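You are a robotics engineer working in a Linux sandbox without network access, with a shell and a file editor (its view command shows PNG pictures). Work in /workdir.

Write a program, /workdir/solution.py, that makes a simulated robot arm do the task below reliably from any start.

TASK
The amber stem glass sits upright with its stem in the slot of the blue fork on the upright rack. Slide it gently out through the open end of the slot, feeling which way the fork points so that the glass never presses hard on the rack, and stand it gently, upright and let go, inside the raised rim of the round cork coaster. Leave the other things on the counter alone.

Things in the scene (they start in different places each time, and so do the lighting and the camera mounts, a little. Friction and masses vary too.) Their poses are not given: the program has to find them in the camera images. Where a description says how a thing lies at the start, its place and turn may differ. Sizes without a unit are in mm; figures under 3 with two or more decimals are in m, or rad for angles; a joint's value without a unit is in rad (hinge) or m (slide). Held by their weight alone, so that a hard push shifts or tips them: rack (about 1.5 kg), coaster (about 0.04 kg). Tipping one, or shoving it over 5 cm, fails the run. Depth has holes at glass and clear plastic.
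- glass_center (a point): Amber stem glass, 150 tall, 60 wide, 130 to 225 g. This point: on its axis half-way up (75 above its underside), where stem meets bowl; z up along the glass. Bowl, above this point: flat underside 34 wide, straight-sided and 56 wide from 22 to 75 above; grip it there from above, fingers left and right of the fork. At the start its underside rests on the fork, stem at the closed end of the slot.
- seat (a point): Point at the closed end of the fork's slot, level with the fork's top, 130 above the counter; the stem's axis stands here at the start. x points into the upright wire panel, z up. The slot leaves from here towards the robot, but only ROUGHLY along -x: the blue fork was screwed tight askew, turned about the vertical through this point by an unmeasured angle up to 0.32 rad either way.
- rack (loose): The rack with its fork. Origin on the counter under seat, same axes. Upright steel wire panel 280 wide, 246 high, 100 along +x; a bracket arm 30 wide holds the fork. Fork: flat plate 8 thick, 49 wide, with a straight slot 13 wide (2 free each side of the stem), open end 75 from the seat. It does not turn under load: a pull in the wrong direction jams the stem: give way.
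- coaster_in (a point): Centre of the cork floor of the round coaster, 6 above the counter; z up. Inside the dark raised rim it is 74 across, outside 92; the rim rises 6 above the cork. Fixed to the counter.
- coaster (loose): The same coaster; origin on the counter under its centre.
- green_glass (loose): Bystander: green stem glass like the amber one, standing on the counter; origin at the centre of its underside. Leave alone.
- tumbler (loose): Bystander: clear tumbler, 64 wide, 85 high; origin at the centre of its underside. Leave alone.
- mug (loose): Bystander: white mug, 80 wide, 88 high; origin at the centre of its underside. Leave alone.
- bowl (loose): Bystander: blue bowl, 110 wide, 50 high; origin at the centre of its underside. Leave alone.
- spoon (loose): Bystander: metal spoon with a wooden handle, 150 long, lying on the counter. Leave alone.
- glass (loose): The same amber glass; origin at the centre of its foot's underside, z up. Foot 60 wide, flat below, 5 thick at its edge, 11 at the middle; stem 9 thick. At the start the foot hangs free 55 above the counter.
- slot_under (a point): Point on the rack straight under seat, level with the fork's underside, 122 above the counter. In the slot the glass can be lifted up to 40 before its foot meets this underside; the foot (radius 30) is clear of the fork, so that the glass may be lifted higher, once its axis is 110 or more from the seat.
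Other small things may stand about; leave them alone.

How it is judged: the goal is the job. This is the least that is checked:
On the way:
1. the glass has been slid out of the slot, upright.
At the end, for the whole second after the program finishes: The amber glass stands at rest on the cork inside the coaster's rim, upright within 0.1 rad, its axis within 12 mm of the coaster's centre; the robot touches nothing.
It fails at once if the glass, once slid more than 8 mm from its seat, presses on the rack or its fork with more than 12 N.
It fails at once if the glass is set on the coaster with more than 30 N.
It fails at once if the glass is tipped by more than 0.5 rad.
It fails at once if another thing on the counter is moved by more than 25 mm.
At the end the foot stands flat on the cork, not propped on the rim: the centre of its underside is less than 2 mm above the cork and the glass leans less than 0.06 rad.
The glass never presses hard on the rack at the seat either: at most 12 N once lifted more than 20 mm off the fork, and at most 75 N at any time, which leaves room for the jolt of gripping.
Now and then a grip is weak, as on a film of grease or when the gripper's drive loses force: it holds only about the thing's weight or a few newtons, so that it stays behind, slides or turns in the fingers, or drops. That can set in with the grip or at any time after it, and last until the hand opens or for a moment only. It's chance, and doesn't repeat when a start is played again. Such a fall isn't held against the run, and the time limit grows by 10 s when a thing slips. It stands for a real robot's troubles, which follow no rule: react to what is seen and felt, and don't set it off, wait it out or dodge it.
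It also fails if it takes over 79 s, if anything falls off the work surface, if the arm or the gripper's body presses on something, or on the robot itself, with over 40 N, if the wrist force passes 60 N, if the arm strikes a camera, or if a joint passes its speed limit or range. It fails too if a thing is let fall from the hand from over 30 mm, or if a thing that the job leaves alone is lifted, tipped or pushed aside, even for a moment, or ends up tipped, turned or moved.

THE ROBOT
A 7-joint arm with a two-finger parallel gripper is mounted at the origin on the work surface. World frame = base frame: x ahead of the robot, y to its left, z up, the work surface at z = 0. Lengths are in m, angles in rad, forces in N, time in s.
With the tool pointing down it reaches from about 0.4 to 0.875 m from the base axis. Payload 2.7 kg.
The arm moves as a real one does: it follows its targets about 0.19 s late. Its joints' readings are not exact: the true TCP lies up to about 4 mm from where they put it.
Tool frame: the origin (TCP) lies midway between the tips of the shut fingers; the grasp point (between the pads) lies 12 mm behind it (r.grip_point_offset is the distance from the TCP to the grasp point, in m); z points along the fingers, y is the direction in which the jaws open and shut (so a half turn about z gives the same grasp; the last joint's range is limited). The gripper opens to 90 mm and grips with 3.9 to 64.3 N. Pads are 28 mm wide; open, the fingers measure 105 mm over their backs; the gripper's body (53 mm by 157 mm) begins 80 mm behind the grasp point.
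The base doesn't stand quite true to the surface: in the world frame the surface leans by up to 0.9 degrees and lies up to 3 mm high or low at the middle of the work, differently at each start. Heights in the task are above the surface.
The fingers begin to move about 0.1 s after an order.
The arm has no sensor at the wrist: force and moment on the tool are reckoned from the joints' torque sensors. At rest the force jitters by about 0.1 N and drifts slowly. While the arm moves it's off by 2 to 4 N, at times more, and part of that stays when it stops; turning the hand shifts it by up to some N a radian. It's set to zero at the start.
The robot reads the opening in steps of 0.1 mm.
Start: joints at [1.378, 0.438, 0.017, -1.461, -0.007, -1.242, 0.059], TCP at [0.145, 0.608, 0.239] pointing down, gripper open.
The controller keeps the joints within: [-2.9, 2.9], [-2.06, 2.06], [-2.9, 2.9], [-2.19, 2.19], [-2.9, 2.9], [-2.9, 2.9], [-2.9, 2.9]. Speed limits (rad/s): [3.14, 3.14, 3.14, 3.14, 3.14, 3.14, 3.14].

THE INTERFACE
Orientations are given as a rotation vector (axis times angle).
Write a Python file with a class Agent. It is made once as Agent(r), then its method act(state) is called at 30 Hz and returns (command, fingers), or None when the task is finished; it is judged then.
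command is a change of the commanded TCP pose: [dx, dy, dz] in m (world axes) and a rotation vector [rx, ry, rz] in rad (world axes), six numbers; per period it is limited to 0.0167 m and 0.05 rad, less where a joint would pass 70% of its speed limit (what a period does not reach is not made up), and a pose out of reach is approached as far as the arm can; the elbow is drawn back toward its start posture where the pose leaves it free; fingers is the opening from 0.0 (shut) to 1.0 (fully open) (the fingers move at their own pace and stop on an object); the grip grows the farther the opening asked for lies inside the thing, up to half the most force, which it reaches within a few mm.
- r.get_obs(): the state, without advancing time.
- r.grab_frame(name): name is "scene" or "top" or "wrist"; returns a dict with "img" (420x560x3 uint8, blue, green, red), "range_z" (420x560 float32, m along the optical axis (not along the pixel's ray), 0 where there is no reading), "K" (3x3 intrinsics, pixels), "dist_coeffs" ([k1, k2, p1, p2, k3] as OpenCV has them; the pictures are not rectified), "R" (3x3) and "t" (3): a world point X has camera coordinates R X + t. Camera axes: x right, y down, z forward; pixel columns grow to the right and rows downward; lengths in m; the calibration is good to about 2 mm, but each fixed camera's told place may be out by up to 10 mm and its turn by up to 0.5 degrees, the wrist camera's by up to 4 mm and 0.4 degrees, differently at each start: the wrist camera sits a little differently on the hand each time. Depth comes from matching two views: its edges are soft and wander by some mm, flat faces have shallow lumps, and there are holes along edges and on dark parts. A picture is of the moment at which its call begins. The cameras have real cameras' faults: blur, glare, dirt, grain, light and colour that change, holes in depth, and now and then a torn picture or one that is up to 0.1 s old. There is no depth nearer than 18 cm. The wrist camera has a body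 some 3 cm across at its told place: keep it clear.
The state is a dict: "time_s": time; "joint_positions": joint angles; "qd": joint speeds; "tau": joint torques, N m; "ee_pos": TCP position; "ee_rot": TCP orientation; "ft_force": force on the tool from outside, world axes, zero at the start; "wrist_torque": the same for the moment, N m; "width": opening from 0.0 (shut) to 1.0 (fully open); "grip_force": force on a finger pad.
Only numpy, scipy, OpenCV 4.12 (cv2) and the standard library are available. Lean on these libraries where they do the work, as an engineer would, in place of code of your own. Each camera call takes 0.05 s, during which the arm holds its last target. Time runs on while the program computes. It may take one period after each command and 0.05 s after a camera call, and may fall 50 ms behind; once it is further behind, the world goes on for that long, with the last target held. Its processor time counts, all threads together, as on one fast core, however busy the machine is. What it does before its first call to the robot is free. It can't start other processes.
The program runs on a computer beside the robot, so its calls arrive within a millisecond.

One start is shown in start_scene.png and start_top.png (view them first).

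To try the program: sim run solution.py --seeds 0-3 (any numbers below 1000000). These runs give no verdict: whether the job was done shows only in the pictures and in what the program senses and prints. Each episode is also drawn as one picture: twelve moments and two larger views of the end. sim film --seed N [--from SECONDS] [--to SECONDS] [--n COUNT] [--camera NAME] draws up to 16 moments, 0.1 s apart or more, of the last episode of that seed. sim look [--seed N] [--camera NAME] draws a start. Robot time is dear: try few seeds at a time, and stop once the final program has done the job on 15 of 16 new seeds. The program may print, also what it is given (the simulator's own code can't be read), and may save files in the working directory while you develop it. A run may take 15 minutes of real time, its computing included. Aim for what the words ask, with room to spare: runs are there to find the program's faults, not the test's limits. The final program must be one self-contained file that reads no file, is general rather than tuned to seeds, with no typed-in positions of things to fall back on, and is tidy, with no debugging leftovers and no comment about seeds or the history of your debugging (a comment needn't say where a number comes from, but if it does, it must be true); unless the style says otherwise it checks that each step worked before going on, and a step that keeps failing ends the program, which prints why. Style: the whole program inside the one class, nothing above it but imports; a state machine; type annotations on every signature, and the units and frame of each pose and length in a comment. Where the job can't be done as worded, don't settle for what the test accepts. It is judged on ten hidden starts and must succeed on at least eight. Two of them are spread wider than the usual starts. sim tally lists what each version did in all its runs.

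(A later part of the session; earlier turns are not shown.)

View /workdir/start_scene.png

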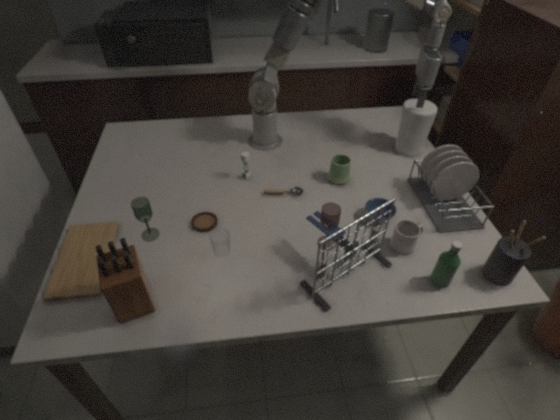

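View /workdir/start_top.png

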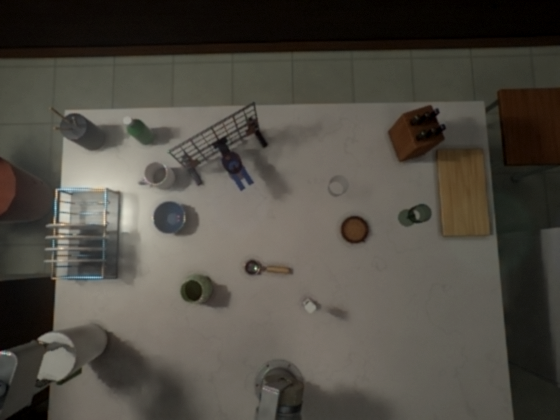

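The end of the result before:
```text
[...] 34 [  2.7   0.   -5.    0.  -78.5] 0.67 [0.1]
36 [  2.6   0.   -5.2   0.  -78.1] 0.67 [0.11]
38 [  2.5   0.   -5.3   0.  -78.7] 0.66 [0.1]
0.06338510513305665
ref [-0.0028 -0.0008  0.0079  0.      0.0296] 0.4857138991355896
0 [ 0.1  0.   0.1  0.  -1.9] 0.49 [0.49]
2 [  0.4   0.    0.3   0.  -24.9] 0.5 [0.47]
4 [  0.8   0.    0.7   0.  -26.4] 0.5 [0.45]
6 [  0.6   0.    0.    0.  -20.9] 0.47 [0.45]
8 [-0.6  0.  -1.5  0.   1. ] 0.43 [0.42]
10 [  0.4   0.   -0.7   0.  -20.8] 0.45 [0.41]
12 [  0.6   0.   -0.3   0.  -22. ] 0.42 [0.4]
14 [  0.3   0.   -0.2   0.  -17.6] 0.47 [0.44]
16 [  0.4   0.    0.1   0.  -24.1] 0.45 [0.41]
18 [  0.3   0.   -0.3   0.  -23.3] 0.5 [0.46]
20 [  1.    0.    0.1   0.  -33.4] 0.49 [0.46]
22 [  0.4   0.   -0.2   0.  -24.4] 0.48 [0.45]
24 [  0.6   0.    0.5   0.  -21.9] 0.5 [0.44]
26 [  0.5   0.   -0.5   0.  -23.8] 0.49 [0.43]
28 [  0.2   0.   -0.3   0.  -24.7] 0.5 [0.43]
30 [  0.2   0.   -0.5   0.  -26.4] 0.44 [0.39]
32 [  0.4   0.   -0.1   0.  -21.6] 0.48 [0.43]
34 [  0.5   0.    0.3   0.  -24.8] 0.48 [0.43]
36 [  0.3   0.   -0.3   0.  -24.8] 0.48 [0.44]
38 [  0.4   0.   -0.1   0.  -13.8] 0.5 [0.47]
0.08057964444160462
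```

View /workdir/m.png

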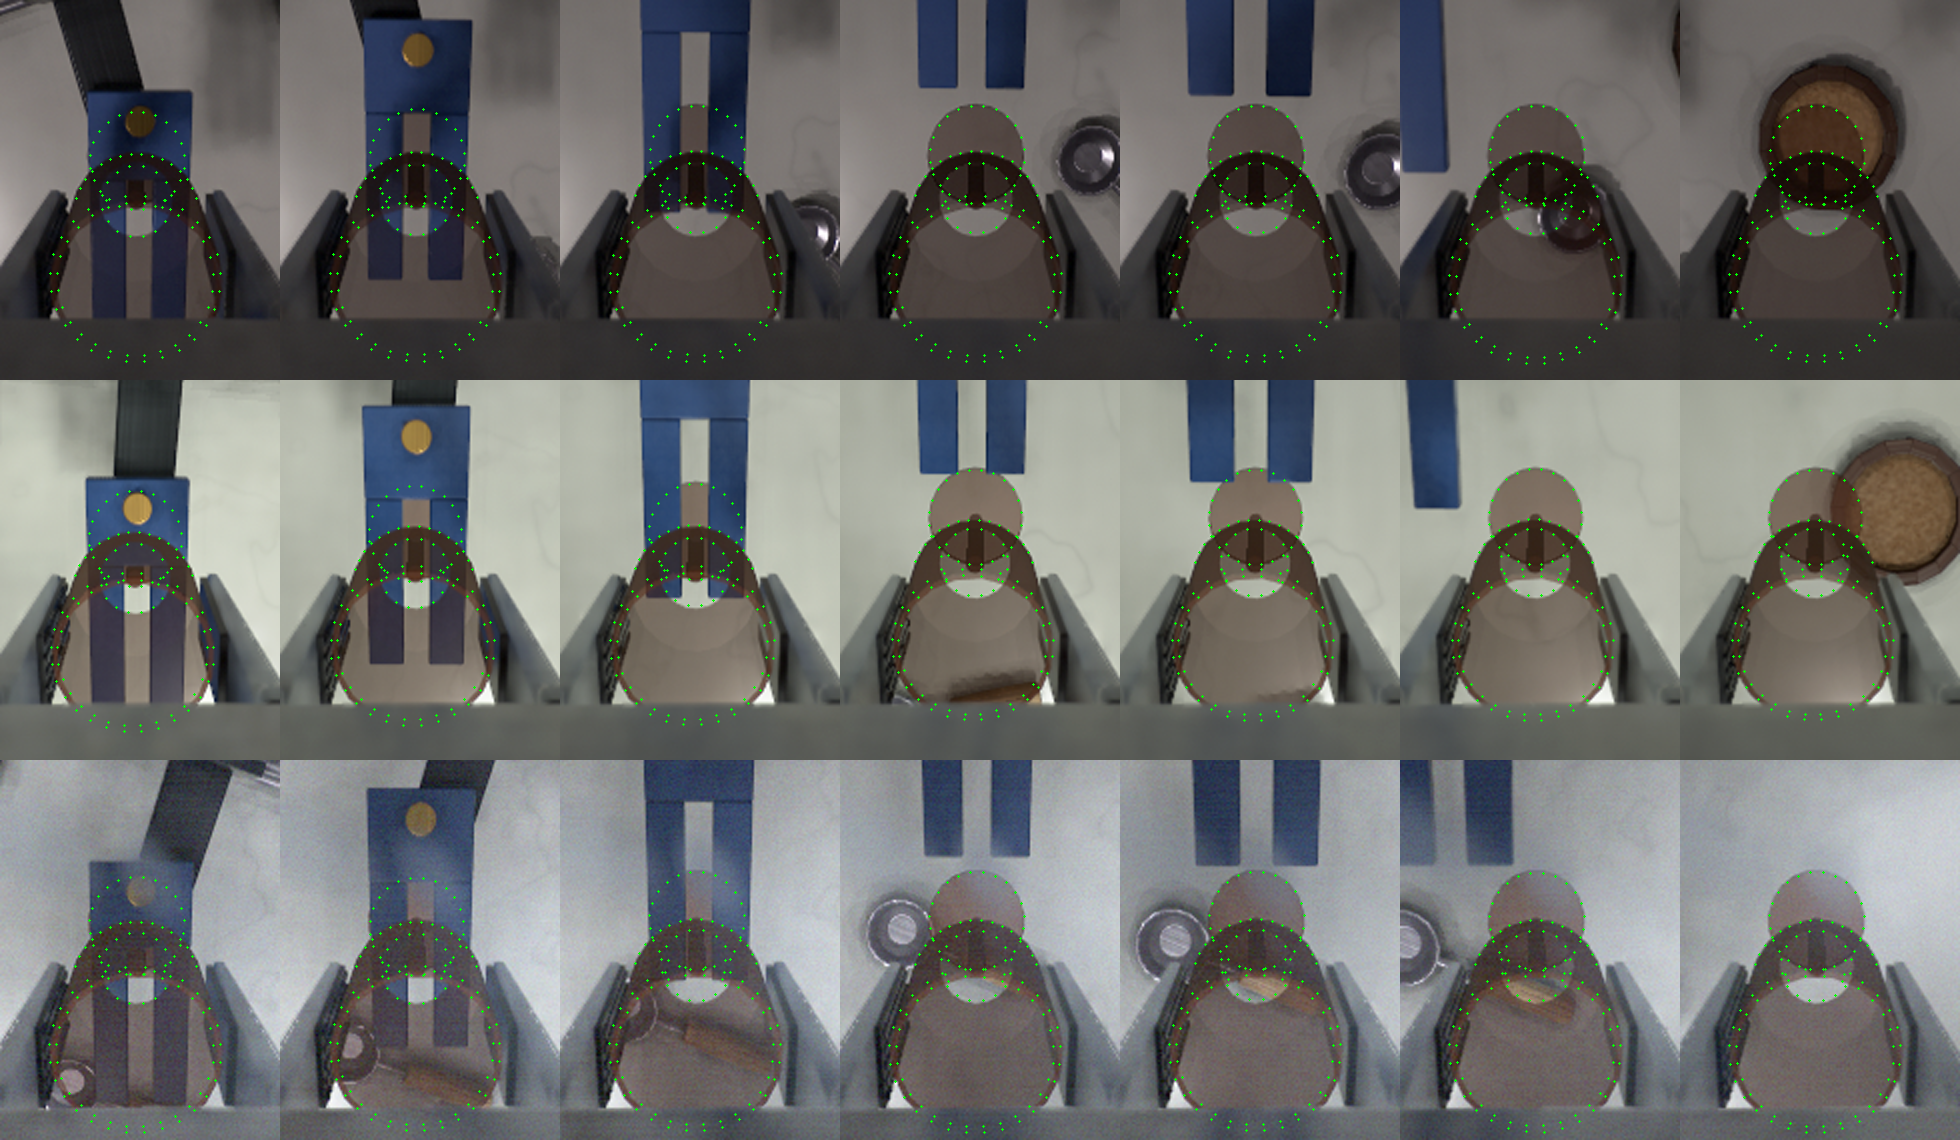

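```bash
cd /workdir; cat > solution.py <<'E'
"""Slide the amber stem glass out of the rack's fork and stand it on the coaster."""
from collections import Counter
from enum import Enum
from types import SimpleNamespace
from typing import Any, Callable, Generator, Optional, Sequence

import cv2
import numpy as np
from scipy import ndimage, optimize
from scipy.spatial.transform import Rotation


class Agent:
    """A state machine. Each state is a generator that sets the hand's goal, yields once per
    control period and returns the next state.

    Units are m, rad, N and s throughout. Frames:
      world  the robot's base frame. A "height" is measured from the counter, a "z" is not.
      hand   origin at the TCP, x towards the wrist camera, y along the jaws, z towards the wrist.
      fork   origin at the seat, x towards the closed end of the slot, z up.
    A glass pose is [x, y, z, rx, ry]: the point of its axis that lies WAIST above its underside
    (m) and its lean as a rotation vector (rad).
    """

    State = Enum("State", "SURVEY MEASURE_COASTER MEASURE_FORK LOCATE GRIP LIFT SLIDE CARRY "
                          "RECOVER SET_DOWN RELEASE DONE")
    Steps = Generator[None, None, Any]

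    class Failure(Exception):
        """The job cannot go on; the message says why."""

    MAX_VISITS = 6          # entries into one state before the program gives up
    MAX_PLACINGS = 3        # times the glass may be found askew on the coaster
    PERIOD = 1 / 30         # s, control period

    # The things (m).
    FORK_TOP = 0.130        # height of the fork's top
    SLOT_LENGTH = 0.075     # seat to open end, along fork -x
    HANG = 0.055            # height of the glass's underside while it rests on the fork
    CORK = 0.006            # height of the coaster's floor
    COASTER_RIM = 0.012     # height of the coaster's rim
    GLASS_HEIGHT = 0.150    # underside to rim
    WAIST = 0.116           # underside to the grasp point, along the glass's axis

    # The gripper: openings (m) and forces on a pad (N).
    FULL_OPENING, OPEN, NEAR, SQUEEZE = 0.090, 0.080, 0.062, 0.046
    BOWL_WIDTHS = (0.052, 0.060)
    FIRM_GRIP = 25.0

    # Motion (m).
    TRANSIT_Z, LOOK_Z = 0.33, 0.27      # world z of the TCP crossing the counter, and looking
    LIFT = 0.010                        # rise of the glass off its support
    STEM_FREE, FOOT_FREE, EXIT = 0.080, 0.115, 0.140    # glass's axis from the seat, fork -x
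    CARRY_GAP = 0.012                   # between the foot and whatever it passes over
    ROOM = 0.050                        # radius kept free round the carried glass's axis
    CELL = 0.005                        # cell of the counter's height map
    MAP_ORIGIN = np.array([0.15, -0.65])    # world xy of cell (0, 0)
    MAP_SHAPE = (160, 260)                  # cells along world x and y
    REACH = (0.41, 0.85)                    # from the base axis, tool pointing down

    # Least scores (0 to 1) at which a thing counts as seen.
    MIN_SPOT, MIN_OUTLINE, MIN_GLASS = 0.2, 0.12, 0.24

    def __init__(self, r: Any) -> None:
        self.r = r
        self.glass_edges = self._glass_edges()
        self.obs = r.get_obs()
        self.dt = self.PERIOD                           # s since the previous period
        self.pos, self.rot = self._hand()               # commanded hand pose, world
        self.goal_pos, self.goal_rot = self.pos.copy(), self.rot    # wanted hand pose, world
        self.opening = self.FULL_OPENING                # m, wanted between the pads
        self.force_zero = np.zeros(3)                   # N, world: the reading with no contact

        self.camera_error = np.zeros(3)     # m, hand: wrist camera's told place less its true one
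        self.hand_projection = np.zeros((3, 4))         # hand frame (m) to wrist pixels
        self.counter = np.zeros(3)                      # world z (m) of the counter at (x, y, 1)
        self.heights = np.full(self.MAP_SHAPE, -np.inf, np.float32)     # m, -inf where unseen
        self.coaster = np.zeros(2)                      # m, world xy of its centre
        self.seat = np.zeros(2)                         # m, world xy
        self.yaw = 0.0                                  # rad, world direction of fork x
        self.standing = np.zeros(5)                     # glass pose, world, when last located
        self.held = np.zeros(5)                         # glass pose, hand, while gripped
        self.spot = np.zeros(2)                         # m, world xy where it stands or is to
        self.in_slot = True
        self.slipped = False
        self.next_watch = 0.0                           # s, time of the next in-hand picture
        self.placings = 0

        self.visits: Counter = Counter()
        self._enter(self.State.SURVEY)

    # ------------------------------------------------------------------ state machine

    def act(self, state: dict) -> Optional[tuple[np.ndarray, float]]:
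        """Run the current state for one period and command a step towards its goal."""
        self.dt = float(np.clip(state["time_s"] - self.obs["time_s"], self.PERIOD, 0.09))
        self.obs = state
        try:
            while self.state is not self.State.DONE:
                try:
                    next(self.steps)
                    return self._command()
                except StopIteration as finished:
                    self._enter(finished.value)
        except self.Failure as failure:
            print(f"Stopped in {self.state.name}: {failure}")
        return None

    def _enter(self, state: Enum) -> None:
        self.visits[state] += 1
        if self.visits[state] > self.MAX_VISITS:
            raise self.Failure(f"{state.name} was tried {self.MAX_VISITS} times without success")
        self.state = state
        if state is not self.State.DONE:
            self.steps = getattr(self, f"_state_{state.name.lower()}")()

    def _retry(self, reason: str, state: Enum) -> Enum:
        """Say which check failed and hand over to the state that deals with it."""
        print(f"{self.obs['time_s']:.1f} s, {self.state.name}: {reason}")
        return state

    def _state_survey(self) -> Steps:
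        """Find the fork and the coaster roughly from above, and bring the hand over."""
        view = self._view("top")
        centre = self.MAP_ORIGIN + np.array(self.MAP_SHAPE) * self.CELL / 2     # m, world xy
        fork_score, fork = self._spot_fork(view, centre, 0.5, self.FORK_TOP)
        coaster_score, self.coaster = self._spot_coaster(view, centre, 0.5, 0.0)
        if min(fork_score, coaster_score) < self.MIN_SPOT:
            yield from self._pause(0.3)
            return self._retry("fork or coaster not seen from above", self.State.SURVEY)
        self.seat, self.yaw = fork[:2], fork[2]
        yield from self._travel([np.r_[self.pos[:2], self.TRANSIT_Z]], self.rot, settle=0.0)
        return self.State.MEASURE_COASTER

    def _state_measure_coaster(self) -> Steps:
        """Look at the coaster at two turns of the hand. An error in the camera's told place
        turns with the hand and the coaster does not, so the two looks give both."""
        self.camera_error = np.zeros(3)
        above = np.r_[self.coaster, self.LOOK_Z]                                # m, world
        views, centres, turns = [], [], []
        for yaw in (self.yaw + 1.0, self.yaw):
            yield from self._travel(self._arc_to(above), self._upright(yaw))
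            view = self._view("wrist")
            self.counter = self._fit_counter(view)
            z = self._counter_z(self.coaster)
            spot_score, rough = self._spot_coaster(view, self.coaster, 0.12, z)
            score, centre = self._fit_coaster(view, rough, z)
            if spot_score < self.MIN_SPOT or score < self.MIN_OUTLINE:
                return self._retry("coaster not seen from the wrist", self.State.SURVEY)
            views.append((view, self.counter))
            centres.append(centre)
            turns.append(self._hand()[1].as_matrix()[:2, :2])
        error = np.linalg.solve(turns[0] - turns[1], centres[0] - centres[1])   # m, hand xy
        if np.linalg.norm(error) > 0.012:
            return self._retry("the two looks disagree", self.State.MEASURE_COASTER)
        self.camera_error = np.r_[error, 0.0]
        self.coaster = centres[1] - turns[1] @ error
        for view, counter in views:
            self._add_to_map(view, counter)
        return self.State.MEASURE_FORK

    def _state_measure_fork(self) -> Steps:
        """Measure the seat and the slot's direction with the camera over the prongs."""
        yield from self._travel([np.r_[self._slot_point(0.10), self.LOOK_Z]],
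                                self._upright(self.yaw))
        view = self._view("wrist")
        counter = self._fit_counter(view)
        self._add_to_map(view, counter)
        # Each look is surest of the counter below it: let the plane pass through both places.
        across = self.seat - self.coaster                                       # m, world xy
        misfit = (counter - self.counter) @ np.r_[self.seat, 1.0]               # m, world z
        self.counter += misfit * np.r_[across, -across @ self.coaster] / (across @ across)
        z = self._counter_z(self.seat) + self.FORK_TOP
        spot_score, rough = self._spot_fork(view, self.seat, 0.16, z)
        score, fork = self._fit_fork(view, rough, z)
        if spot_score < self.MIN_SPOT or score < self.MIN_OUTLINE:
            return self._retry("fork not seen from the wrist", self.State.MEASURE_FORK)
        shift = np.linalg.norm(fork[:2] - self.seat)                            # m
        self.seat, self.yaw = fork[:2], fork[2]
        if shift > 0.035:
            return self._retry("fork seen from too far aside", self.State.MEASURE_FORK)
        self.spot = self.seat.copy()
        return self.State.LOCATE

    def _state_locate(self) -> Steps:
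        """Find the free-standing glass from just above it; done if it is on the cork."""
        z = self._support_z(self.spot) + self.GLASS_HEIGHT + 0.03               # m, world
        path = [np.r_[self.pos[:2], max(z, self.pos[2])], np.r_[self.spot, z]]
        yield from self._travel(path, self._upright(self.yaw), speed=0.15)
        view = self._view("wrist")
        score, self.standing = self._fit_standing_glass(view, self.spot)
        if score < self.MIN_GLASS:
            return self._retry("no upright glass below the hand", self.State.LOCATE)
        self.spot = self._foot(self.standing)[:2]
        self.in_slot = bool(self._on_fork(self.spot))
        if np.linalg.norm(self.spot - self.coaster) > 0.08:
            return self.State.GRIP
        score, centre = self._fit_coaster(view, self.coaster, self._counter_z(self.coaster))
        if score >= self.MIN_OUTLINE:
            self.coaster = centre
        offset = np.linalg.norm(self.spot - self.coaster)                       # m
        lean = np.linalg.norm(self.standing[3:])                                # rad
        if offset < 0.0075 and lean < 0.06:
            print(f"The glass stands on the cork, {offset * 1000:.1f} mm from the centre.")
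            return self.State.DONE
        self.placings += 1
        reason = f"glass is {offset * 1000:.0f} mm off the centre and leans {lean:.2f} rad"
        if self.placings >= self.MAX_PLACINGS:
            raise self.Failure(reason)
        return self._retry(reason, self.State.GRIP)

    def _state_grip(self) -> Steps:
        """Lower the open fingers round the bowl and close them, giving way to the glass."""
        self.opening = self.OPEN
        tcp = self.standing[:3] - [0.0, 0.0, self.r.grip_point_offset]          # m, world
        self._zero_force()
        clear = yield from self._follow([np.r_[tcp[:2], self.pos[2]], tcp], self.rot, 0.08,
                                        lambda: self._force()[2] > 8.0)
        if not clear:
            return self._retry("the fingers met something", self.State.RELEASE)
        self.opening = self.NEAR + 0.006
        yield from self._pause(0.4)
        self._zero_force()
        view = self._view("wrist")
        self.hand_projection = view.projection @ self._matrix(*self._hand())
        nominal = np.array([0.0, 0.0, self.r.grip_point_offset, 0.0, 0.0])
        score, self.held = self._fit_glass(self.hand_projection, view.amber, nominal,
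                                           (0.008, 0.008, 0.010, 0.0, 0.2))
        if score < self.MIN_GLASS:
            return self._retry("glass not seen between the fingers", self.State.RELEASE)
        self.opening = self.NEAR
        deadline = self.obs["time_s"] + 1.5
        while self.obs["grip_force"] < self.FIRM_GRIP and self.obs["time_s"] < deadline:
            self.opening = max(self.SQUEEZE, self.opening - 0.02 * self.dt)
            self.goal_pos = self.goal_pos + self._give(self._force(), 1.5) * self.dt
            yield
        self.opening = self.SQUEEZE
        self.slipped = False
        if not self._bowl_in_hand() or self.obs["grip_force"] < self.FIRM_GRIP:
            return self._retry("no firm grip on the bowl", self.State.RELEASE)
        return self.State.LIFT

    def _state_lift(self) -> Steps:
        """Raise the glass a little and check that it came along."""
        yield from self._follow([self.goal_pos + [0.0, 0.0, self.LIFT]], self.rot, 0.03,
                                lambda: np.linalg.norm(self._force()) > 12.0)
        yield from self._pause(0.35)
        before = self.held
        score = self._measure_held()
        if score < self.MIN_GLASS or before[2] - self.held[2] > self.LIFT / 2:
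            return self._retry("the glass stayed behind", self.State.RECOVER)
        if self.obs["grip_force"] < self.FIRM_GRIP:
            return self._retry("the grip has weakened", self.State.RECOVER)
        return self.State.SLIDE if self.in_slot else self.State.CARRY

    def _state_slide(self) -> Steps:
        """Draw the stem along the slot. A side force makes the hand give way, slow down and
        steer, so that its heading settles on the direction the slot is felt to have."""
        heading = self.yaw                                      # rad, world; pull is against it
        speed = 0.0                                             # m/s
        deadline = self.obs["time_s"] + 14.0
        while (out := self._slot_distance(self._held_point(self.FORK_TOP - self.HANG))) \
                < self.FOOT_FREE:
            self._watch()
            if self.slipped and (out < self.STEM_FREE - 0.006 or not self._bowl_in_hand()):
                return self._retry("the grip is failing in the slot", self.State.RECOVER)
            if self.obs["time_s"] > deadline:
                return self._retry("the stem is stuck", self.State.RECOVER)
            axes = self._upright(heading)
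            force = axes.inv().apply(self._force())             # N, x against the pull
            give = self._give(force * [1.0, 1.0, force[2] > 0], 2.5)            # m/s
            ease = np.clip((5.5 - np.linalg.norm(force[:2])) / 3.0, 0.0, 1.0)
            cruise = 0.025 if out < self.STEM_FREE else 0.05    # m/s
            speed = min(speed + 0.06 * self.dt, cruise * ease)
            self.goal_pos = self.goal_pos + axes.apply(give - [speed, 0.0, 0.0]) * self.dt
            heading -= give[1] * self.dt / 0.02
            heading = np.clip(heading, self.yaw - 0.5, self.yaw + 0.5)
            yield
        self.in_slot = False
        if self.slipped:
            return self._retry("the grip failed at the slot's mouth", self.State.RECOVER)
        return self.State.CARRY

    def _state_carry(self) -> Steps:
        """Take the glass to the coaster, as low over the counter as the things on it allow."""
        foot = self._held_point(0.0)                                            # m, world
        to_tcp = self._hand()[0] - foot                                         # m, world
        start = foot[:2]
        if np.linalg.norm(start - self._slot_point(self.SLOT_LENGTH)) < self.EXIT - self.SLOT_LENGTH:
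            start = start + self._slot_point(self.EXIT) - self._slot_point(self._slot_distance(start))
        route, height = self._plan_route(start, self.coaster)
        first = np.r_[start, self._counter_z(start) + min(height, self.HANG + self.LIFT)]
        rest = [np.r_[xy, self._counter_z(xy) + height] for xy in route]
        self._zero_force()
        for path, speed in (([first], 0.06), (rest, 0.09)):
            arrived = yield from self._follow([p + to_tcp for p in path], self.rot, speed,
                                              self._carry_disturbed)
            if not arrived:
                reason = "the grip is failing" if self.slipped else "the glass met something"
                return self._retry(reason, self.State.RECOVER)
        yield from self._pause(0.35)
        if self._measure_held() < self.MIN_GLASS:
            return self._retry("glass not seen in the hand", self.State.RECOVER)
        self.spot = self.coaster.copy()
        return self.State.SET_DOWN

    def _state_recover(self) -> Steps:
        """Choose the nearest safe place to stand a badly held glass, to grip it afresh."""
        self._halt()
        yield
        score, pose = self._fit_glass(self.hand_projection, self._wrist_amber(),
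                                      self.held - [0.0, 0.0, 0.012, 0.0, 0.0],
                                      (0.012, 0.0, 0.022, 0.0, 0.3))
        if score >= self.MIN_GLASS:
            self.held = pose
        foot = self._held_point(0.0)                                            # m, world
        self.spot = foot[:2]
        if score < self.MIN_GLASS or not self._bowl_in_hand():
            return self._retry("the glass has left the hand", self.State.RELEASE)
        if self.in_slot:
            stem = self._held_point(self.FORK_TOP - self.HANG)[:2]              # m, world xy
            out = self._slot_distance(stem)
            self.spot = stem + self._slot_point(np.clip(out, 0.001, 0.055)) - self._slot_point(out)
        elif foot[2] > self._support_z(self.spot) + 0.005:
            self.spot = self._nearest_free_spot(self.spot)
        return self.State.SET_DOWN

    def _state_set_down(self) -> Steps:
        """Bring the foot upright over the spot and lower it until the support is felt."""
        rot = self.rot
        if abs((rot * self._lean(self.held)).apply([0.0, 0.0, 1.0])[2]) < np.cos(0.04):
            rot = self._upright(self.yaw) * self._lean(self.held).inv()
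        floor = self._support_z(self.spot)                                      # m, world z
        foot = np.r_[self.spot, max(self._held_point(0.0)[2], floor + 0.002)]   # m, world
        zero = self.obs["ft_force"].copy()                                      # N, world
        yield from self._follow([foot - rot.apply(self._foot(self.held))], rot, 0.06,
                                lambda: np.linalg.norm(self.obs["ft_force"] - zero) > 6.0)
        yield from self._pause(0.15)
        for _ in range(2):
            self._zero_force()
            while self._force()[2] < 3.5 and self._bowl_in_hand():
                gap = self.goal_pos[2] + self.rot.apply(self._foot(self.held))[2] - floor   # m
                if gap < -0.007 or self.goal_pos[2] < floor + 0.09:
                    break
                if gap > 0.005:
                    self._watch()
                self.goal_pos = self.goal_pos - [0.0, 0.0, np.clip(1.2 * gap, 0.006, 0.05) * self.dt]
                yield
            self._halt()
            yield from self._pause(0.2)
            if self._held_point(0.0)[2] < floor + 0.004:
                break
        return self.State.RELEASE

    def _state_release(self) -> Steps:
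        """Open the fingers and check that they opened."""
        self.opening = self.OPEN
        yield from self._pause(0.6)
        if self.obs["width"] * self.FULL_OPENING < self.OPEN - 0.005:
            return self._retry("the fingers have not opened", self.State.RELEASE)
        return self.State.LOCATE

    # ------------------------------------------------------------------ motion and force

    def _command(self) -> tuple[np.ndarray, float]:
        """The step (m and rad, world) from the commanded pose towards the goal."""
        step = self.goal_pos - self.pos
        turn = (self.goal_rot * self.rot.inv()).as_rotvec()
        share = 1.0 / max(1.0, np.linalg.norm(step) / 0.016, np.linalg.norm(turn) / 0.048)
        self.pos = self.pos + share * step
        self.rot = Rotation.from_rotvec(share * turn) * self.rot
        return np.r_[step, turn] * share, self.opening / self.FULL_OPENING

    def _pause(self, seconds: float) -> Steps:
        for _ in range(round(seconds / self.PERIOD)):
            yield

    def _halt(self) -> None:
        """Take back the distance by which the commands run ahead of the arm."""
        self.goal_pos = self._hand()[0]

    def _follow(self, path: Sequence[np.ndarray], rot: Rotation, speed: float,
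                stop: Callable[[], bool]) -> Steps:
        """Move the TCP through path (m, world) at up to speed (m/s) while turning the hand to
        rot (world). Returns False, with the arm halted, if stop() came true on the way."""
        points = np.array([self.goal_pos, *path])
        marks = np.r_[0.0, np.cumsum(np.linalg.norm(np.diff(points, axis=0), axis=1))]  # m
        start = self.goal_rot
        turn = (rot * start.inv()).as_rotvec()
        length = max(marks[-1], 0.25 * np.linalg.norm(turn), 1e-4)      # m; 1 rad counts 0.25 m
        accel = max(0.15, 2.0 * speed)                                  # m/s^2
        done = pace = 0.0                                               # m, m/s
        while done < length:
            if stop():
                self._halt()
                return False
            pace = min(speed, pace + accel * self.dt, np.sqrt(2 * accel * (length - done)))
            done = min(length, done + pace * self.dt)
            self.goal_pos = np.array([np.interp(done / length * marks[-1], marks, axis)
                                      for axis in points.T])
            self.goal_rot = Rotation.from_rotvec(turn * done / length) * start
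            yield
        return True

    def _travel(self, path: Sequence[np.ndarray], rot: Rotation, speed: float = 0.3,
                settle: float = 0.5) -> Steps:
        """Move the empty hand (see _follow), wait settle (s) and check that it arrived."""
        for _ in range(3):
            self._zero_force()
            if not (yield from self._follow(path, rot, speed,
                                            lambda: np.linalg.norm(self._force()) > 25.0)):
                raise self.Failure("the empty hand ran into something")
            yield from self._pause(settle)
            if not settle or np.linalg.norm(self._hand()[0] - path[-1]) < 0.006:
                return
            self.pos, self.rot = self._hand()
            self.goal_pos, self.goal_rot, path = self.pos.copy(), self.rot, path[-1:]
        raise self.Failure(f"the hand cannot reach {np.round(path[-1], 3)}")

    def _arc_to(self, end: np.ndarray) -> list[np.ndarray]:
        """Waypoints (m, world) that swing round the base to end and change z last."""
        ends = np.array([self.pos, end])
        bearing = np.linspace(*np.arctan2(ends[:, 1], ends[:, 0]), 12)          # rad
        radius = np.linspace(*np.hypot(ends[:, 0], ends[:, 1]), 12)             # m
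        z = np.interp(np.arange(12), [9, 11], ends[:, 2])                       # m
        return list(np.c_[radius * np.cos(bearing), radius * np.sin(bearing), z][1:])

    def _zero_force(self) -> None:
        self.force_zero = self.obs["ft_force"].copy()

    def _force(self) -> np.ndarray:
        """Force on the hand (N, world) since it was last zeroed."""
        return self.obs["ft_force"] - self.force_zero

    @staticmethod
    def _give(force: np.ndarray, dead_band: float) -> np.ndarray:
        """Velocity (m/s) that yields to the part of force (N) beyond dead_band (N)."""
        return 0.001 * (force - np.clip(force, -dead_band, dead_band))

    # ------------------------------------------------------------------ the glass in the hand

    def _bowl_in_hand(self) -> bool:
        return self.BOWL_WIDTHS[0] < self.obs["width"] * self.FULL_OPENING < self.BOWL_WIDTHS[1]

    def _measure_held(self) -> float:
        """Measure the held glass's pose from a still picture; returns the fit's score."""
        score, pose = self._fit_glass(self.hand_projection, self._view("wrist").amber, self.held,
                                      (0.008, 0.005, 0.014, 0.0, 0.2))
        if score >= self.MIN_GLASS:
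            self.held = pose
        return score

    def _watch(self) -> None:
        """Set slipped if the grip feels weak or two pictures in a row show the glass moved."""
        if self.obs["grip_force"] < self.FIRM_GRIP or not self._bowl_in_hand():
            self.slipped = True
        if self.obs["time_s"] < self.next_watch:
            return
        self.next_watch = self.obs["time_s"] + 0.17
        for _ in range(2):
            amber = self._wrist_amber()
            score, pose = self._fit_glass(self.hand_projection, amber, self.held,
                                          (0.006, 0.0, 0.014, 0.0, 0.15), generations=14)
            stay = self._glass_score(self.hand_projection, amber, self.held[None])[0]
            moved = np.linalg.norm(self._foot(pose) - self._foot(self.held))    # m
            if stay >= self.MIN_GLASS and (score - stay < 0.12 or moved < 0.004):
                return
        self.slipped = True
        if score >= self.MIN_GLASS:
            self.held = pose

    def _carry_disturbed(self) -> bool:
        self._watch()
        return self.slipped or np.linalg.norm(self._force()) > 8.0

    def _held_point(self, up: float) -> np.ndarray:
        """The point (m, world) of the held glass's axis that is up (m) above its underside."""
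        pos, rot = self._hand()
        return pos + rot.apply(self._foot(self.held) + self._lean(self.held).apply([0.0, 0.0, up]))

    # ------------------------------------------------------------------ geometry

    def _hand(self) -> tuple[np.ndarray, Rotation]:
        """Measured pose of the hand frame (m, world)."""
        tool = Rotation.from_rotvec(self.obs["ee_rot"])
        return np.array(self.obs["ee_pos"]), tool * Rotation.from_rotvec([np.pi, 0.0, 0.0])

    @staticmethod
    def _upright(yaw: float) -> Rotation:
        return Rotation.from_rotvec([0.0, 0.0, yaw])

    @staticmethod
    def _matrix(pos: np.ndarray, rot: Rotation) -> np.ndarray:
        return np.r_[np.c_[rot.as_matrix(), pos], [[0.0, 0.0, 0.0, 1.0]]]

    @staticmethod
    def _lean(pose: np.ndarray) -> Rotation:
        """Rotation of one glass pose, or of an array of them."""
        return Rotation.from_rotvec(pose[..., [3, 4, 4]] * [1.0, 1.0, 0.0])

    def _foot(self, pose: np.ndarray) -> np.ndarray:
        """Centre of the glass's underside (m, in the pose's frame)."""
        return pose[:3] - self._lean(pose).apply([0.0, 0.0, self.WAIST])

    def _slot_point(self, out: float) -> np.ndarray:
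        """World xy (m) on the slot's centre line, out (m) from the seat."""
        return self.seat - out * np.array([np.cos(self.yaw), np.sin(self.yaw)])

    def _slot_distance(self, point: np.ndarray) -> np.ndarray:
        """How far (m) world points lie from the seat towards the slot's open end."""
        return (self.seat - point[..., :2]) @ [np.cos(self.yaw), np.sin(self.yaw)]

    def _on_fork(self, xy: np.ndarray) -> np.ndarray:
        """Whether a glass with its axis at world xy (m) has its stem in the slot."""
        aside = (xy - self.seat) @ [-np.sin(self.yaw), np.cos(self.yaw)]        # m, fork y
        out = self._slot_distance(xy)
        return (abs(aside) < 0.02) & (out > -0.02) & (out < self.STEM_FREE)

    def _counter_z(self, xy: np.ndarray) -> np.ndarray:
        return xy @ self.counter[:2] + self.counter[2]

    def _support_z(self, xy: np.ndarray) -> np.ndarray:
        """World z (m) of the underside of a glass left with its axis at world xy (m)."""
        on_coaster = np.linalg.norm(xy - self.coaster, axis=-1) < 0.075
        return self._counter_z(xy) + np.where(self._on_fork(xy), self.HANG, on_coaster * self.CORK)

    # ------------------------------------------------------------------ height map and route

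    def _add_to_map(self, view: SimpleNamespace, counter: np.ndarray) -> None:
        """Enter a wrist view's points, but not those on depth edges or on the fingers."""
        smooth = cv2.morphologyEx(view.depth, cv2.MORPH_GRADIENT, np.ones((3, 3))) < 0.015
        points = view.points[smooth & (view.depth > 0.21)]                      # m, world
        height = points[:, 2] - points[:, :2] @ counter[:2] - counter[2]        # m
        cells = np.rint((points[:, :2] - self.MAP_ORIGIN) / self.CELL).astype(int)
        keep = np.all((cells >= 0) & (cells < self.MAP_SHAPE), axis=1) & (height > -0.02)
        np.maximum.at(self.heights, tuple(cells[keep].T), height[keep].astype(np.float32))

    def _foot_floor(self) -> np.ndarray:
        """Per map cell, the height (m) of the tallest thing within ROOM. Depth has holes at
        glass, so an unseen patch as wide as a tumbler is taken for a glass."""
        def disc(radius: float) -> np.ndarray:
            size = 2 * round(radius / self.CELL) + 1
            return cv2.getStructuringElement(cv2.MORPH_ELLIPSE, (size, size))

        unseen = cv2.morphologyEx(np.isinf(self.heights).astype(np.uint8), cv2.MORPH_OPEN,
                                  disc(0.02))
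        heights = np.where(unseen, self.GLASS_HEIGHT, np.maximum(self.heights, 0.0))
        return cv2.dilate(heights.astype(np.float32), disc(self.ROOM))

    def _reachable_cells(self) -> tuple[np.ndarray, np.ndarray]:
        """World xy (m) of every map cell, and a mask of those within the arm's reach."""
        xy = self.MAP_ORIGIN + np.moveaxis(np.indices(self.MAP_SHAPE), 0, -1) * self.CELL
        radius = np.linalg.norm(xy, axis=-1)                                    # m
        return xy, (radius > self.REACH[0]) & (radius < self.REACH[1])

    def _plan_route(self, start: np.ndarray, end: np.ndarray) -> tuple[list[np.ndarray], float]:
        """The lowest short route with one bend (m, world xy), and the foot's height (m) on it."""
        xy, reachable = self._reachable_cells()
        bends = np.r_[[(start + end) / 2], xy[::4, ::4][reachable[::4, ::4]]]   # m, world xy
        share = np.linspace(0.0, 1.0, 40)[:, None, None]
        samples = np.r_[start + share * (bends - start), bends + share * (end - bends)]
        cells = np.moveaxis((samples - self.MAP_ORIGIN) / self.CELL, -1, 0)
        floor = ndimage.map_coordinates(self._foot_floor(), cells, order=0, mode="nearest")
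        height = np.maximum(floor.max(axis=0), self.COASTER_RIM)                # m
        legs = np.linalg.norm([bends - start, bends - end], axis=-1)            # m
        over_things = (floor > 0.007).reshape(2, len(share), -1).mean(axis=1)
        best = np.argmin((legs * (1.0 + over_things)).sum(axis=0) + 5.0 * height)
        return [start, bends[best], end], float(height[best]) + self.CARRY_GAP

    def _nearest_free_spot(self, here: np.ndarray) -> np.ndarray:
        """The nearest world xy (m) where the glass can stand: bare counter, or the coaster."""
        xy, reachable = self._reachable_cells()
        spots = np.r_[xy[reachable & (self._foot_floor() < 0.007)], [self.coaster]]
        return spots[np.argmin(np.linalg.norm(spots - here, axis=1))]

    # ------------------------------------------------------------------ pictures

    def _view(self, camera: str) -> SimpleNamespace:
        """The undistorted median of three frames, taken at rest. Holds the projection from world
        (m) to pixels, the camera's place and the points (m, world), depth (m) and colour cues."""
        frames = [self.r.grab_frame(camera) for _ in range(3)]
        K, R, t = (frames[-1][key] for key in ("K", "R", "t"))
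        if camera == "wrist":
            t = t + R @ self._hand()[1].apply(self.camera_error)
        image, depth = (np.sort([f[key] for f in frames], axis=0)[1] for key in ("img", "range_z"))
        maps = cv2.initUndistortRectifyMap(K, frames[-1]["dist_coeffs"], None, K,
                                           depth.shape[::-1], cv2.CV_32FC1)
        image = cv2.remap(image, *maps, cv2.INTER_LINEAR, borderMode=cv2.BORDER_REPLICATE)
        depth = cv2.remap(cv2.medianBlur(depth, 3), *maps, cv2.INTER_NEAREST)
        rows, cols = np.indices(depth.shape)
        place = -R.T @ t
        points = np.dstack([cols * depth, rows * depth, depth]) @ (np.linalg.inv(K).T @ R) + place
        points[depth == 0] = np.nan
        warm, light, amber = self._colour_cues(image)
        on_counter = abs(points[..., 2]) < 0.03
        if on_counter.any():
            warm = warm - np.median(warm[on_counter])
        return SimpleNamespace(projection=K @ np.c_[R, t], place=place, points=points,
                               depth=depth, warm=warm, light=light, amber=amber)

    def _wrist_amber(self) -> np.ndarray:
        """The amber cue of one wrist frame, undistorted."""
        frame = self.r.grab_frame("wrist")
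        image = frame["img"]
        if np.any(frame["dist_coeffs"]):
            image = cv2.undistort(image, frame["K"], frame["dist_coeffs"])
        return self._colour_cues(image)[2]

    @staticmethod
    def _colour_cues(image: np.ndarray) -> tuple[np.ndarray, np.ndarray, np.ndarray]:
        """Red over blue, brightness, and "redder and darker", all logarithmic, so that their
        steps at an edge depend little on the lighting."""
        blue, green, red = cv2.split(cv2.log(cv2.GaussianBlur(np.float32(image), (0, 0), 0.8) + 8))
        warm, light = red - blue, (red + green + blue) / 3
        return warm, light, warm - 0.5 * light

    def _fit_counter(self, view: SimpleNamespace) -> np.ndarray:
        """The counter's plane: world z (m) at (x, y, 1)."""
        points = view.points[::4, ::4].reshape(-1, 3)
        points = points[abs(points[:, 2]) < 0.03]
        if len(points) < 100:
            raise self.Failure("the wrist camera gives no depth on the counter")
        terms = np.c_[points[:, :2], np.ones(len(points))]
        return optimize.least_squares(lambda plane: terms @ plane - points[:, 2], np.zeros(3),
                                      jac=lambda _: terms, loss="cauchy", f_scale=0.002).x

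    @staticmethod
    def _plan_image(view: SimpleNamespace, cue: np.ndarray, corner: np.ndarray, side: float,
                    cell: float, z: float) -> np.ndarray:
        """A cue resampled on the level plane at world z (m): a square of the given side (m),
        from corner (m, world xy), in cells (m), rows along x and columns along y."""
        plane = np.array([[0, cell, corner[0]], [cell, 0, corner[1]], [0, 0, z], [0, 0, 1]])
        return cv2.warpPerspective(np.float32(cue), view.projection @ plane,
                                   (round(side / cell),) * 2,
                                   flags=cv2.INTER_LINEAR | cv2.WARP_INVERSE_MAP)

    def _spot_fork(self, view: SimpleNamespace, centre: np.ndarray, span: float,
                   z: float) -> tuple[float, np.ndarray]:
        """Search span (m) round centre (m, world xy) for blue prongs at world z (m).
        Returns a score and the rough [seat x, seat y, yaw] (m, rad, world)."""
        cell, corner = 0.003, centre - span
        off = abs(view.points[..., 2] - z)                                      # m
        blue = np.clip(-view.warm / 0.3, 0, 1) * np.where(np.isnan(off), 0.5, off < 0.025)
        plan = self._plan_image(view, (blue + 0.5 * (off < 0.015)) / 1.5, corner, 2 * span, cell, z)
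        dx, dy = np.mgrid[-32:33, -32:33] * cell                                # m, world
        best = (-1.0, np.zeros(3))
        for yaw in np.arange(-1.2, 1.21, 0.08):
            x = dx * np.cos(yaw) + dy * np.sin(yaw)                             # m, fork
            y = abs(dy * np.cos(yaw) - dx * np.sin(yaw))
            plate = (x > -self.SLOT_LENGTH) & (x < 0.047) & (y < 0.0245) & (np.maximum(x, y) > 0.0065)
            inside = plate * np.where(x < -0.03, 1.0, 0.4)      # the glass veils the rest
            around = (x > -0.09) & (x < 0.03) & (y < 0.04) & ~plate
            match = cv2.filter2D(plan, -1, inside / inside.sum() - around / around.sum(),
                                 borderType=cv2.BORDER_CONSTANT)
            _, score, _, (col, row) = cv2.minMaxLoc(match)
            if score > best[0]:
                best = (score, np.r_[corner + cell * np.array([row, col]), yaw])
        return best

    def _spot_coaster(self, view: SimpleNamespace, centre: np.ndarray, span: float,
                      z: float) -> tuple[float, np.ndarray]:
        """Search span (m) round centre (m, world xy) for a flat, warm disc in a dark ring on the
        counter at world z (m). Returns a score and its rough centre (m, world xy)."""
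        cell, corner = 0.003, centre - span
        radius = np.hypot(*np.mgrid[-22:23, -22:23]) * cell                     # m

        def ring_mean(cue: np.ndarray, inner: float, outer: float) -> np.ndarray:
            ring = (radius >= inner) & (radius < outer)
            plan = self._plan_image(view, cue, corner, 2 * span, cell, z + 0.009)
            return cv2.filter2D(plan, -1, ring / ring.sum())

        warm = np.clip(view.warm / 0.3, 0, 1)
        cork = ring_mean(warm, 0.0, 0.035) - ring_mean(warm, 0.05, 0.064)
        beside_rim = np.minimum(ring_mean(view.light, 0.0, 0.033) + 0.1,
                                ring_mean(view.light, 0.05, 0.06))
        rim = 2 * (beside_rim - ring_mean(view.light, 0.038, 0.045))
        flat = 1 - ring_mean(abs(view.points[..., 2] - z) > 0.03, 0.0, 0.046)
        _, score, _, (col, row) = cv2.minMaxLoc(cork.clip(0, 1) * rim.clip(0, 1) * flat)
        return score, corner + cell * np.array([row, col])

    # ------------------------------------------------------------------ outline fitting

    @staticmethod
    def _contrast(projection: np.ndarray, cue: np.ndarray, high: np.ndarray, low: np.ndarray,
                  scale: float) -> np.ndarray:
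        """Per candidate (first axis), how consistently the cue is greater at the points high
        than at the points low (m, in the projection's frame): -1 to 1, saturating at scale."""
        def sample(points: np.ndarray) -> np.ndarray:
            pixels = cv2.perspectiveTransform(np.float32(points), projection)
            return cv2.remap(cue, pixels, None, cv2.INTER_LINEAR, borderMode=cv2.BORDER_REPLICATE)

        return np.tanh((sample(high) - sample(low)) / scale).mean(axis=1)

    @staticmethod
    def _maximise(score: Callable[[np.ndarray], np.ndarray], guess: np.ndarray,
                  spans: Sequence[float], generations: int = 40) -> tuple[float, np.ndarray]:
        """The best score, and its parameters, within spans of guess; a zero span fixes one."""
        result = optimize.differential_evolution(
            lambda batch: -score(batch.T), np.c_[guess - spans, guess + spans], x0=guess,
            maxiter=generations, popsize=14, recombination=0.9, tol=0.002, polish=False,
            vectorized=True, updating="deferred", rng=0)
        return -result.fun, result.x

    def _fit_outline(self, view: SimpleNamespace, cue: np.ndarray, edges: np.ndarray, z: float,
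                     guess: np.ndarray, spans: Sequence[float]) -> tuple[float, np.ndarray]:
        """Fit [x, y, yaw] (m, rad, world) of a level thing whose top is at world z (m). Rows of
        edges: x, y (m, its own frame), outward normal, and the wall's depth (m) below the top.
        The cue rises outwards; a wall that faces the camera is outlined by its lower edge."""
        def score(poses: np.ndarray) -> np.ndarray:
            turn = Rotation.from_euler("z", poses[:, 2:]).as_matrix()[:, :, :2].transpose(0, 2, 1)
            points = edges[:, :2] @ turn + np.c_[poses[:, :2], np.full(len(poses), z)][:, None]
            normals = edges[:, 2:4] @ turn
            points[..., 2] -= edges[:, 4] * (((view.place - points) * normals).sum(axis=-1) > 0)
            return self._contrast(view.projection, cue, points + 0.0015 * normals,
                                  points - 0.0015 * normals, 0.6)

        return self._maximise(score, guess, spans)

    def _fit_fork(self, view: SimpleNamespace, guess: np.ndarray,
                  z: float) -> tuple[float, np.ndarray]:
        """Score and [seat x, seat y, yaw] (m, rad, world) of the fork with its top at z (m)."""
        bare, veiled = np.linspace(-0.072, -0.036, 14), np.linspace(-0.03, 0.043, 16)  # m, fork x
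        edges = []
        for side in (1, -1):
            edges += [(x, side * 0.0245, 0, side, 0.008) for x in np.r_[bare, veiled]]
            edges += [(x, side * 0.0065, 0, -side, 0.008) for x in bare]
            edges += [(-self.SLOT_LENGTH, side * y, -1, 0, 0.008) for y in np.linspace(0.009, 0.022, 9)]
        return self._fit_outline(view, view.warm, np.array(edges), z, guess, (0.008, 0.008, 0.12))

    def _fit_coaster(self, view: SimpleNamespace, guess: np.ndarray,
                     z: float) -> tuple[float, np.ndarray]:
        """Score and centre (m, world xy) of the coaster on the counter at world z (m)."""
        angle = np.linspace(0.0, 2 * np.pi, 64, endpoint=False)
        out = np.c_[np.cos(angle), np.sin(angle)]
        edges = np.r_[np.c_[0.0463 * out, out, np.full(64, self.COASTER_RIM)],
                      np.c_[0.037 * out, -out, np.full(64, self.COASTER_RIM - self.CORK)]]
        score, pose = self._fit_outline(view, view.light, edges, z + self.COASTER_RIM,
                                        np.r_[guess, 0.0], (0.007, 0.007, 0.0))
        return score, pose[:2]

    def _glass_edges(self) -> np.ndarray:
        """Points (m, from the waist, x towards the camera) either side of the glass's visible
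        edges: first those on the more amber side, then their partners."""
        circles = (     # radius (m), above the underside (m), half arc (rad), points, amber side
            (0.030, 0.003, np.pi, 24, -1),      # foot
            (0.017, 0.075, np.pi, 16, 1),       # bowl's clear floor
            (0.028, 0.097, 1.3, 16, -1),        # bowl's shoulder
            (0.026, 0.150, np.pi, 28, 1),       # rim, inside
            (0.0283, 0.150, np.pi, 28, -1))     # rim, outside
        points = []
        for offset in (0.0015, -0.0015):
            for radius, up, arc, count, side in circles:
                angle = ((np.arange(count) + 0.5) / count * 2 - 1) * arc
                points.append(np.c_[(radius + side * offset) * np.c_[np.cos(angle), np.sin(angle)],
                                    np.full(count, up - self.WAIST)])
        return np.concatenate(points)

    def _glass_score(self, projection: np.ndarray, amber: np.ndarray, poses: np.ndarray,
                     yaw: float = 0.0) -> np.ndarray:
        """How well each glass pose (projection's frame, camera towards yaw) fits the picture."""
        edges = self._upright(yaw).apply(self.glass_edges)
        points = edges @ self._lean(poses).as_matrix().transpose(0, 2, 1) + poses[:, None, :3]
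        return self._contrast(projection, amber, *np.split(points, 2, axis=1), 0.25)

    def _fit_glass(self, projection: np.ndarray, amber: np.ndarray, guess: np.ndarray,
                   spans: Sequence[float], yaw: float = 0.0,
                   generations: int = 50) -> tuple[float, np.ndarray]:
        """Score and pose (projection's frame) of the glass, within spans of guess."""
        return self._maximise(lambda poses: self._glass_score(projection, amber, poses, yaw),
                              guess, spans, generations)

    def _fit_standing_glass(self, view: SimpleNamespace,
                            near: np.ndarray) -> tuple[float, np.ndarray]:
        """Score and pose (world) of the glass standing within 0.06 m of near (m, world xy)."""
        xy = near + np.mgrid[-30:31, -30:31].reshape(2, -1).T * 0.002
        poses = np.c_[xy, self._support_z(xy) + self.WAIST, np.zeros_like(xy)]
        best = poses[np.argmax(self._glass_score(view.projection, view.amber, poses, self.yaw))]
        return self._fit_glass(view.projection, view.amber, best, (0.008, 0.008, 0.0, 0.2, 0.2),
                               self.yaw)
E
cat > devtail.py <<'E'

import pickle, time, zlib
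np.set_printoptions(precision=4, suppress=True, linewidth=200)
Base = Agent
class Rec:
    def __init__(s, r, ag): s.r = r; s.ag = ag; s.grip_point_offset = r.grip_point_offset; s.fr = []
    def get_obs(s): return s.r.get_obs()
    def grab_frame(s, n):
        f = s.r.grab_frame(n); s.fr.append((s.ag.state.name, s.ag.obs['time_s'], n, f if s.ag.inview else {'img': f['img']}, s.ag.inview)); return f
class Agent(Base):
    def __init__(s, r):
        s.inview = False; s.log = []; s.notes = []; s.W = []; s.views = []
        super().__init__(Rec(r, s))
    def _view(s, c):
        s.inview = True; v = super()._view(c); s.inview = False; return v
    def _enter(s, st):
        s.notes.append(f"\n{st.name}@{s.obs['time_s']:.1f}"); super()._enter(st)
    def _retry(s, why, st):
        s.notes.append('!!' + why); return super()._retry(why, st)
    def _spot_fork(s, *a): q = super()._spot_fork(*a); s.notes.append(f'sf{q[0]:.2f}'); return q
    def _spot_coaster(s, *a): q = super()._spot_coaster(*a); s.notes.append(f'sc{q[0]:.2f}'); return q
    def _fit_fork(s, *a): q = super()._fit_fork(*a); s.notes.append(f'F{q[0]:.2f}{q[1].round(3)} e{(s.camera_error*1e3).round(1)}'); return q
    def _fit_coaster(s, *a): q = super()._fit_coaster(*a); s.notes.append(f'C{q[0]:.2f}{q[1]}'); return q
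    def _plan_route(s, *a): q = super()._plan_route(*a); s.route = q; s.notes.append(f'route {np.array(q[0]).round(2).tolist()} h{q[1]:.3f}'); return q
    def _fit_glass(s, *a, **k):
        q = super()._fit_glass(*a, **k)
        if k.get('generations'): s.W.append((s.obs['time_s'], q[0], s._glass_score(a[0], a[1], a[2][None])[0], *(q[1] - a[2])))
        else: s.notes.append(f'G{q[0]:.2f}{(q[1]*1e3).round().astype(int)}')
        return q
    def hook(s, c): return c
    def act(s, st):
        c = super().act(st)
        s.log.append((s.state.name, s.pos.copy(), s._force(), st))
        if c is not None: return s.hook(c)
        L = s.log; W = np.array(s.W).reshape(-1, 8)
        pk = {n: round(max([np.linalg.norm(l[2]) for l in L if l[0] == n], default=0), 1) for n in ('GRIP', 'LIFT', 'SLIDE', 'CARRY', 'SET_DOWN')}
        print(' '.join(s.notes).replace('\n', '| ') if not VERBOSE else ' '.join(s.notes)); print('peakF', {k: float(v) for k, v in pk.items()})
        if len(W): print('watch n', len(W), 'min stay', W[:, 2].min().round(2), 'max gain', (W[:, 1] - W[:, 2]).max().round(2))
        fr = []
        for i, (a, t, n, f, iv) in enumerate(s.r.fr):
            f = dict(f); f['img'] = cv2.imencode('.jpg', f['img'], [1, 97])[1]
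            if 'range_z' in f: f['range_z'] = np.float16(f['range_z'])
            fr.append((a, t, n, f))
        name = f'/workdir/d/t_{s.seat[0]:.3f}_{s.seat[1]:+.3f}_{time.time()%10000:.0f}.pkl'; print(name)
        pickle.dump(dict(log=L, W=W, fr=fr, heights=s.heights, floor=s._foot_floor(), route=getattr(s, 'route', None), P=s.hand_projection, seat=s.seat, yaw=s.yaw, coaster=s.coaster, counter=s.counter), open(name, 'wb'))
VERBOSE = False
E
rm d/r_* d/p_*; cat solution.py devtail.py > dev.py; sim run dev.py --seeds 6-7
```

```text
seed 6: ran (36.81 s, 0.31 s of it while the program computed)
  peaks (forces smoothed over 0.04 s; joint_speed as a share of its limit): {'wrist_N': 5.39, 'joint_speed': 0.36}
  printed:
    32.5 s, LOCATE: no upright glass below the hand
    33.2 s, LOCATE: no upright glass below the hand
    33.9 s, LOCATE: no upright glass below the hand
    34.5 s, LOCATE: no upright glass below the hand
    35.2 s, LOCATE: no upright glass below the hand
    Stopped in LOCATE: LOCATE was tried 6 times without success
    | SURVEY@0.0 sf0.53 sc0.73 | MEASURE_COASTER@1.0 sc0.47 C0.30[ 0.5873 -0.362 ] sc0.25 C0.22[ 0.5867 -0.362 ] | MEASURE_FORK@7.9 sf0.61 F0.37[0.59  0.115 0.32 ] e[-0.4 -0.5  0. ] | LOCATE@10.5 G0.36[591 114 179  20  24] | GRIP@12.2 G0.51[-3  0  6  0 14] | LIFT@14.7 G0.52[-3  0  6  0 15] | SLIDE@15.5 | CARRY@20.0 route [[0.46, 0.07], [0.51, -0.01], [0.59, -0.36]] h0.032 G0.34[-5  0  5  0 59] | SET_DOWN@26.6 | RELEASE@30.4 | LOCATE@31.1 G0.22[ 617 -351  128  -48   24] !!no upright glass below the hand | LOCATE@32.5 G0.23[ 616 -353  128  -80   66] !!no upright glass below the hand | LOCATE@33.2 G0.22[ 616 -352  128  -69   36] !!no upright glass below the hand | LOCATE@33.9 G0.23[ 616 -352  128  -65   42] !!no upright glass below the hand | LOCATE@34.5 G0.22[ 618 -350  128  -60   52] !!no upright glass below the hand | LOCATE@35.2
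    peakF {'GRIP': 2.5, 'LIFT': 2.5, 'SLIDE': 3.5, 'CARRY': 3.7, 'SET_DOWN': 6.0}
    watch n 69 min stay 0.23 max gain 0.05
    /workdir/d/t_0.590_+0.115_7722.pkl
seed 7: ran (29.68 s, 0.27 s of it while the program computed)
  peaks (forces smoothed over 0.04 s; joint_speed as a share of its limit): {'wrist_N': 6.54, 'joint_speed': 0.37}
  printed:
    The glass stands on the cork, 1.8 mm from the centre.
    | SURVEY@0.0 sf0.60 sc0.94 | MEASURE_COASTER@1.0 sc0.97 C0.43[ 0.5006 -0.1659] sc0.96 C0.45[ 0.5016 -0.1653] | MEASURE_FORK@7.0 sf0.64 F0.62[ 0.572  0.067 -0.008] e[-0.2  1.2  0. ] | LOCATE@8.8 G0.56[571  65 175  32   0] | GRIP@10.5 G0.54[-3  0  7  0 13] | LIFT@12.9 G0.53[-2  0  7  0  5] | SLIDE@13.7 | CARRY@18.3 route [[0.43, 0.07], [0.45, -0.03], [0.5, -0.17]] h0.032 G0.43[-2  1  8  0 -3] | SET_DOWN@22.5 | RELEASE@26.1 | LOCATE@26.7 G0.41[ 503 -167  123   13   -1] C0.44[ 0.5016 -0.1659] | DONE@28.1
    peakF {'GRIP': 3.4, 'LIFT': 3.1, 'SLIDE': 3.0, 'CARRY': 2.6, 'SET_DOWN': 7.8}
    watch n 54 min stay 0.42 max gain 0.03
    /workdir/d/t_0.572_+0.067_7672.pkl
seed 6 drawn, picture: /workdir/pics/film_11_6.png
seed 7 drawn, picture: /workdir/pics/film_11_7.png
2 run
```

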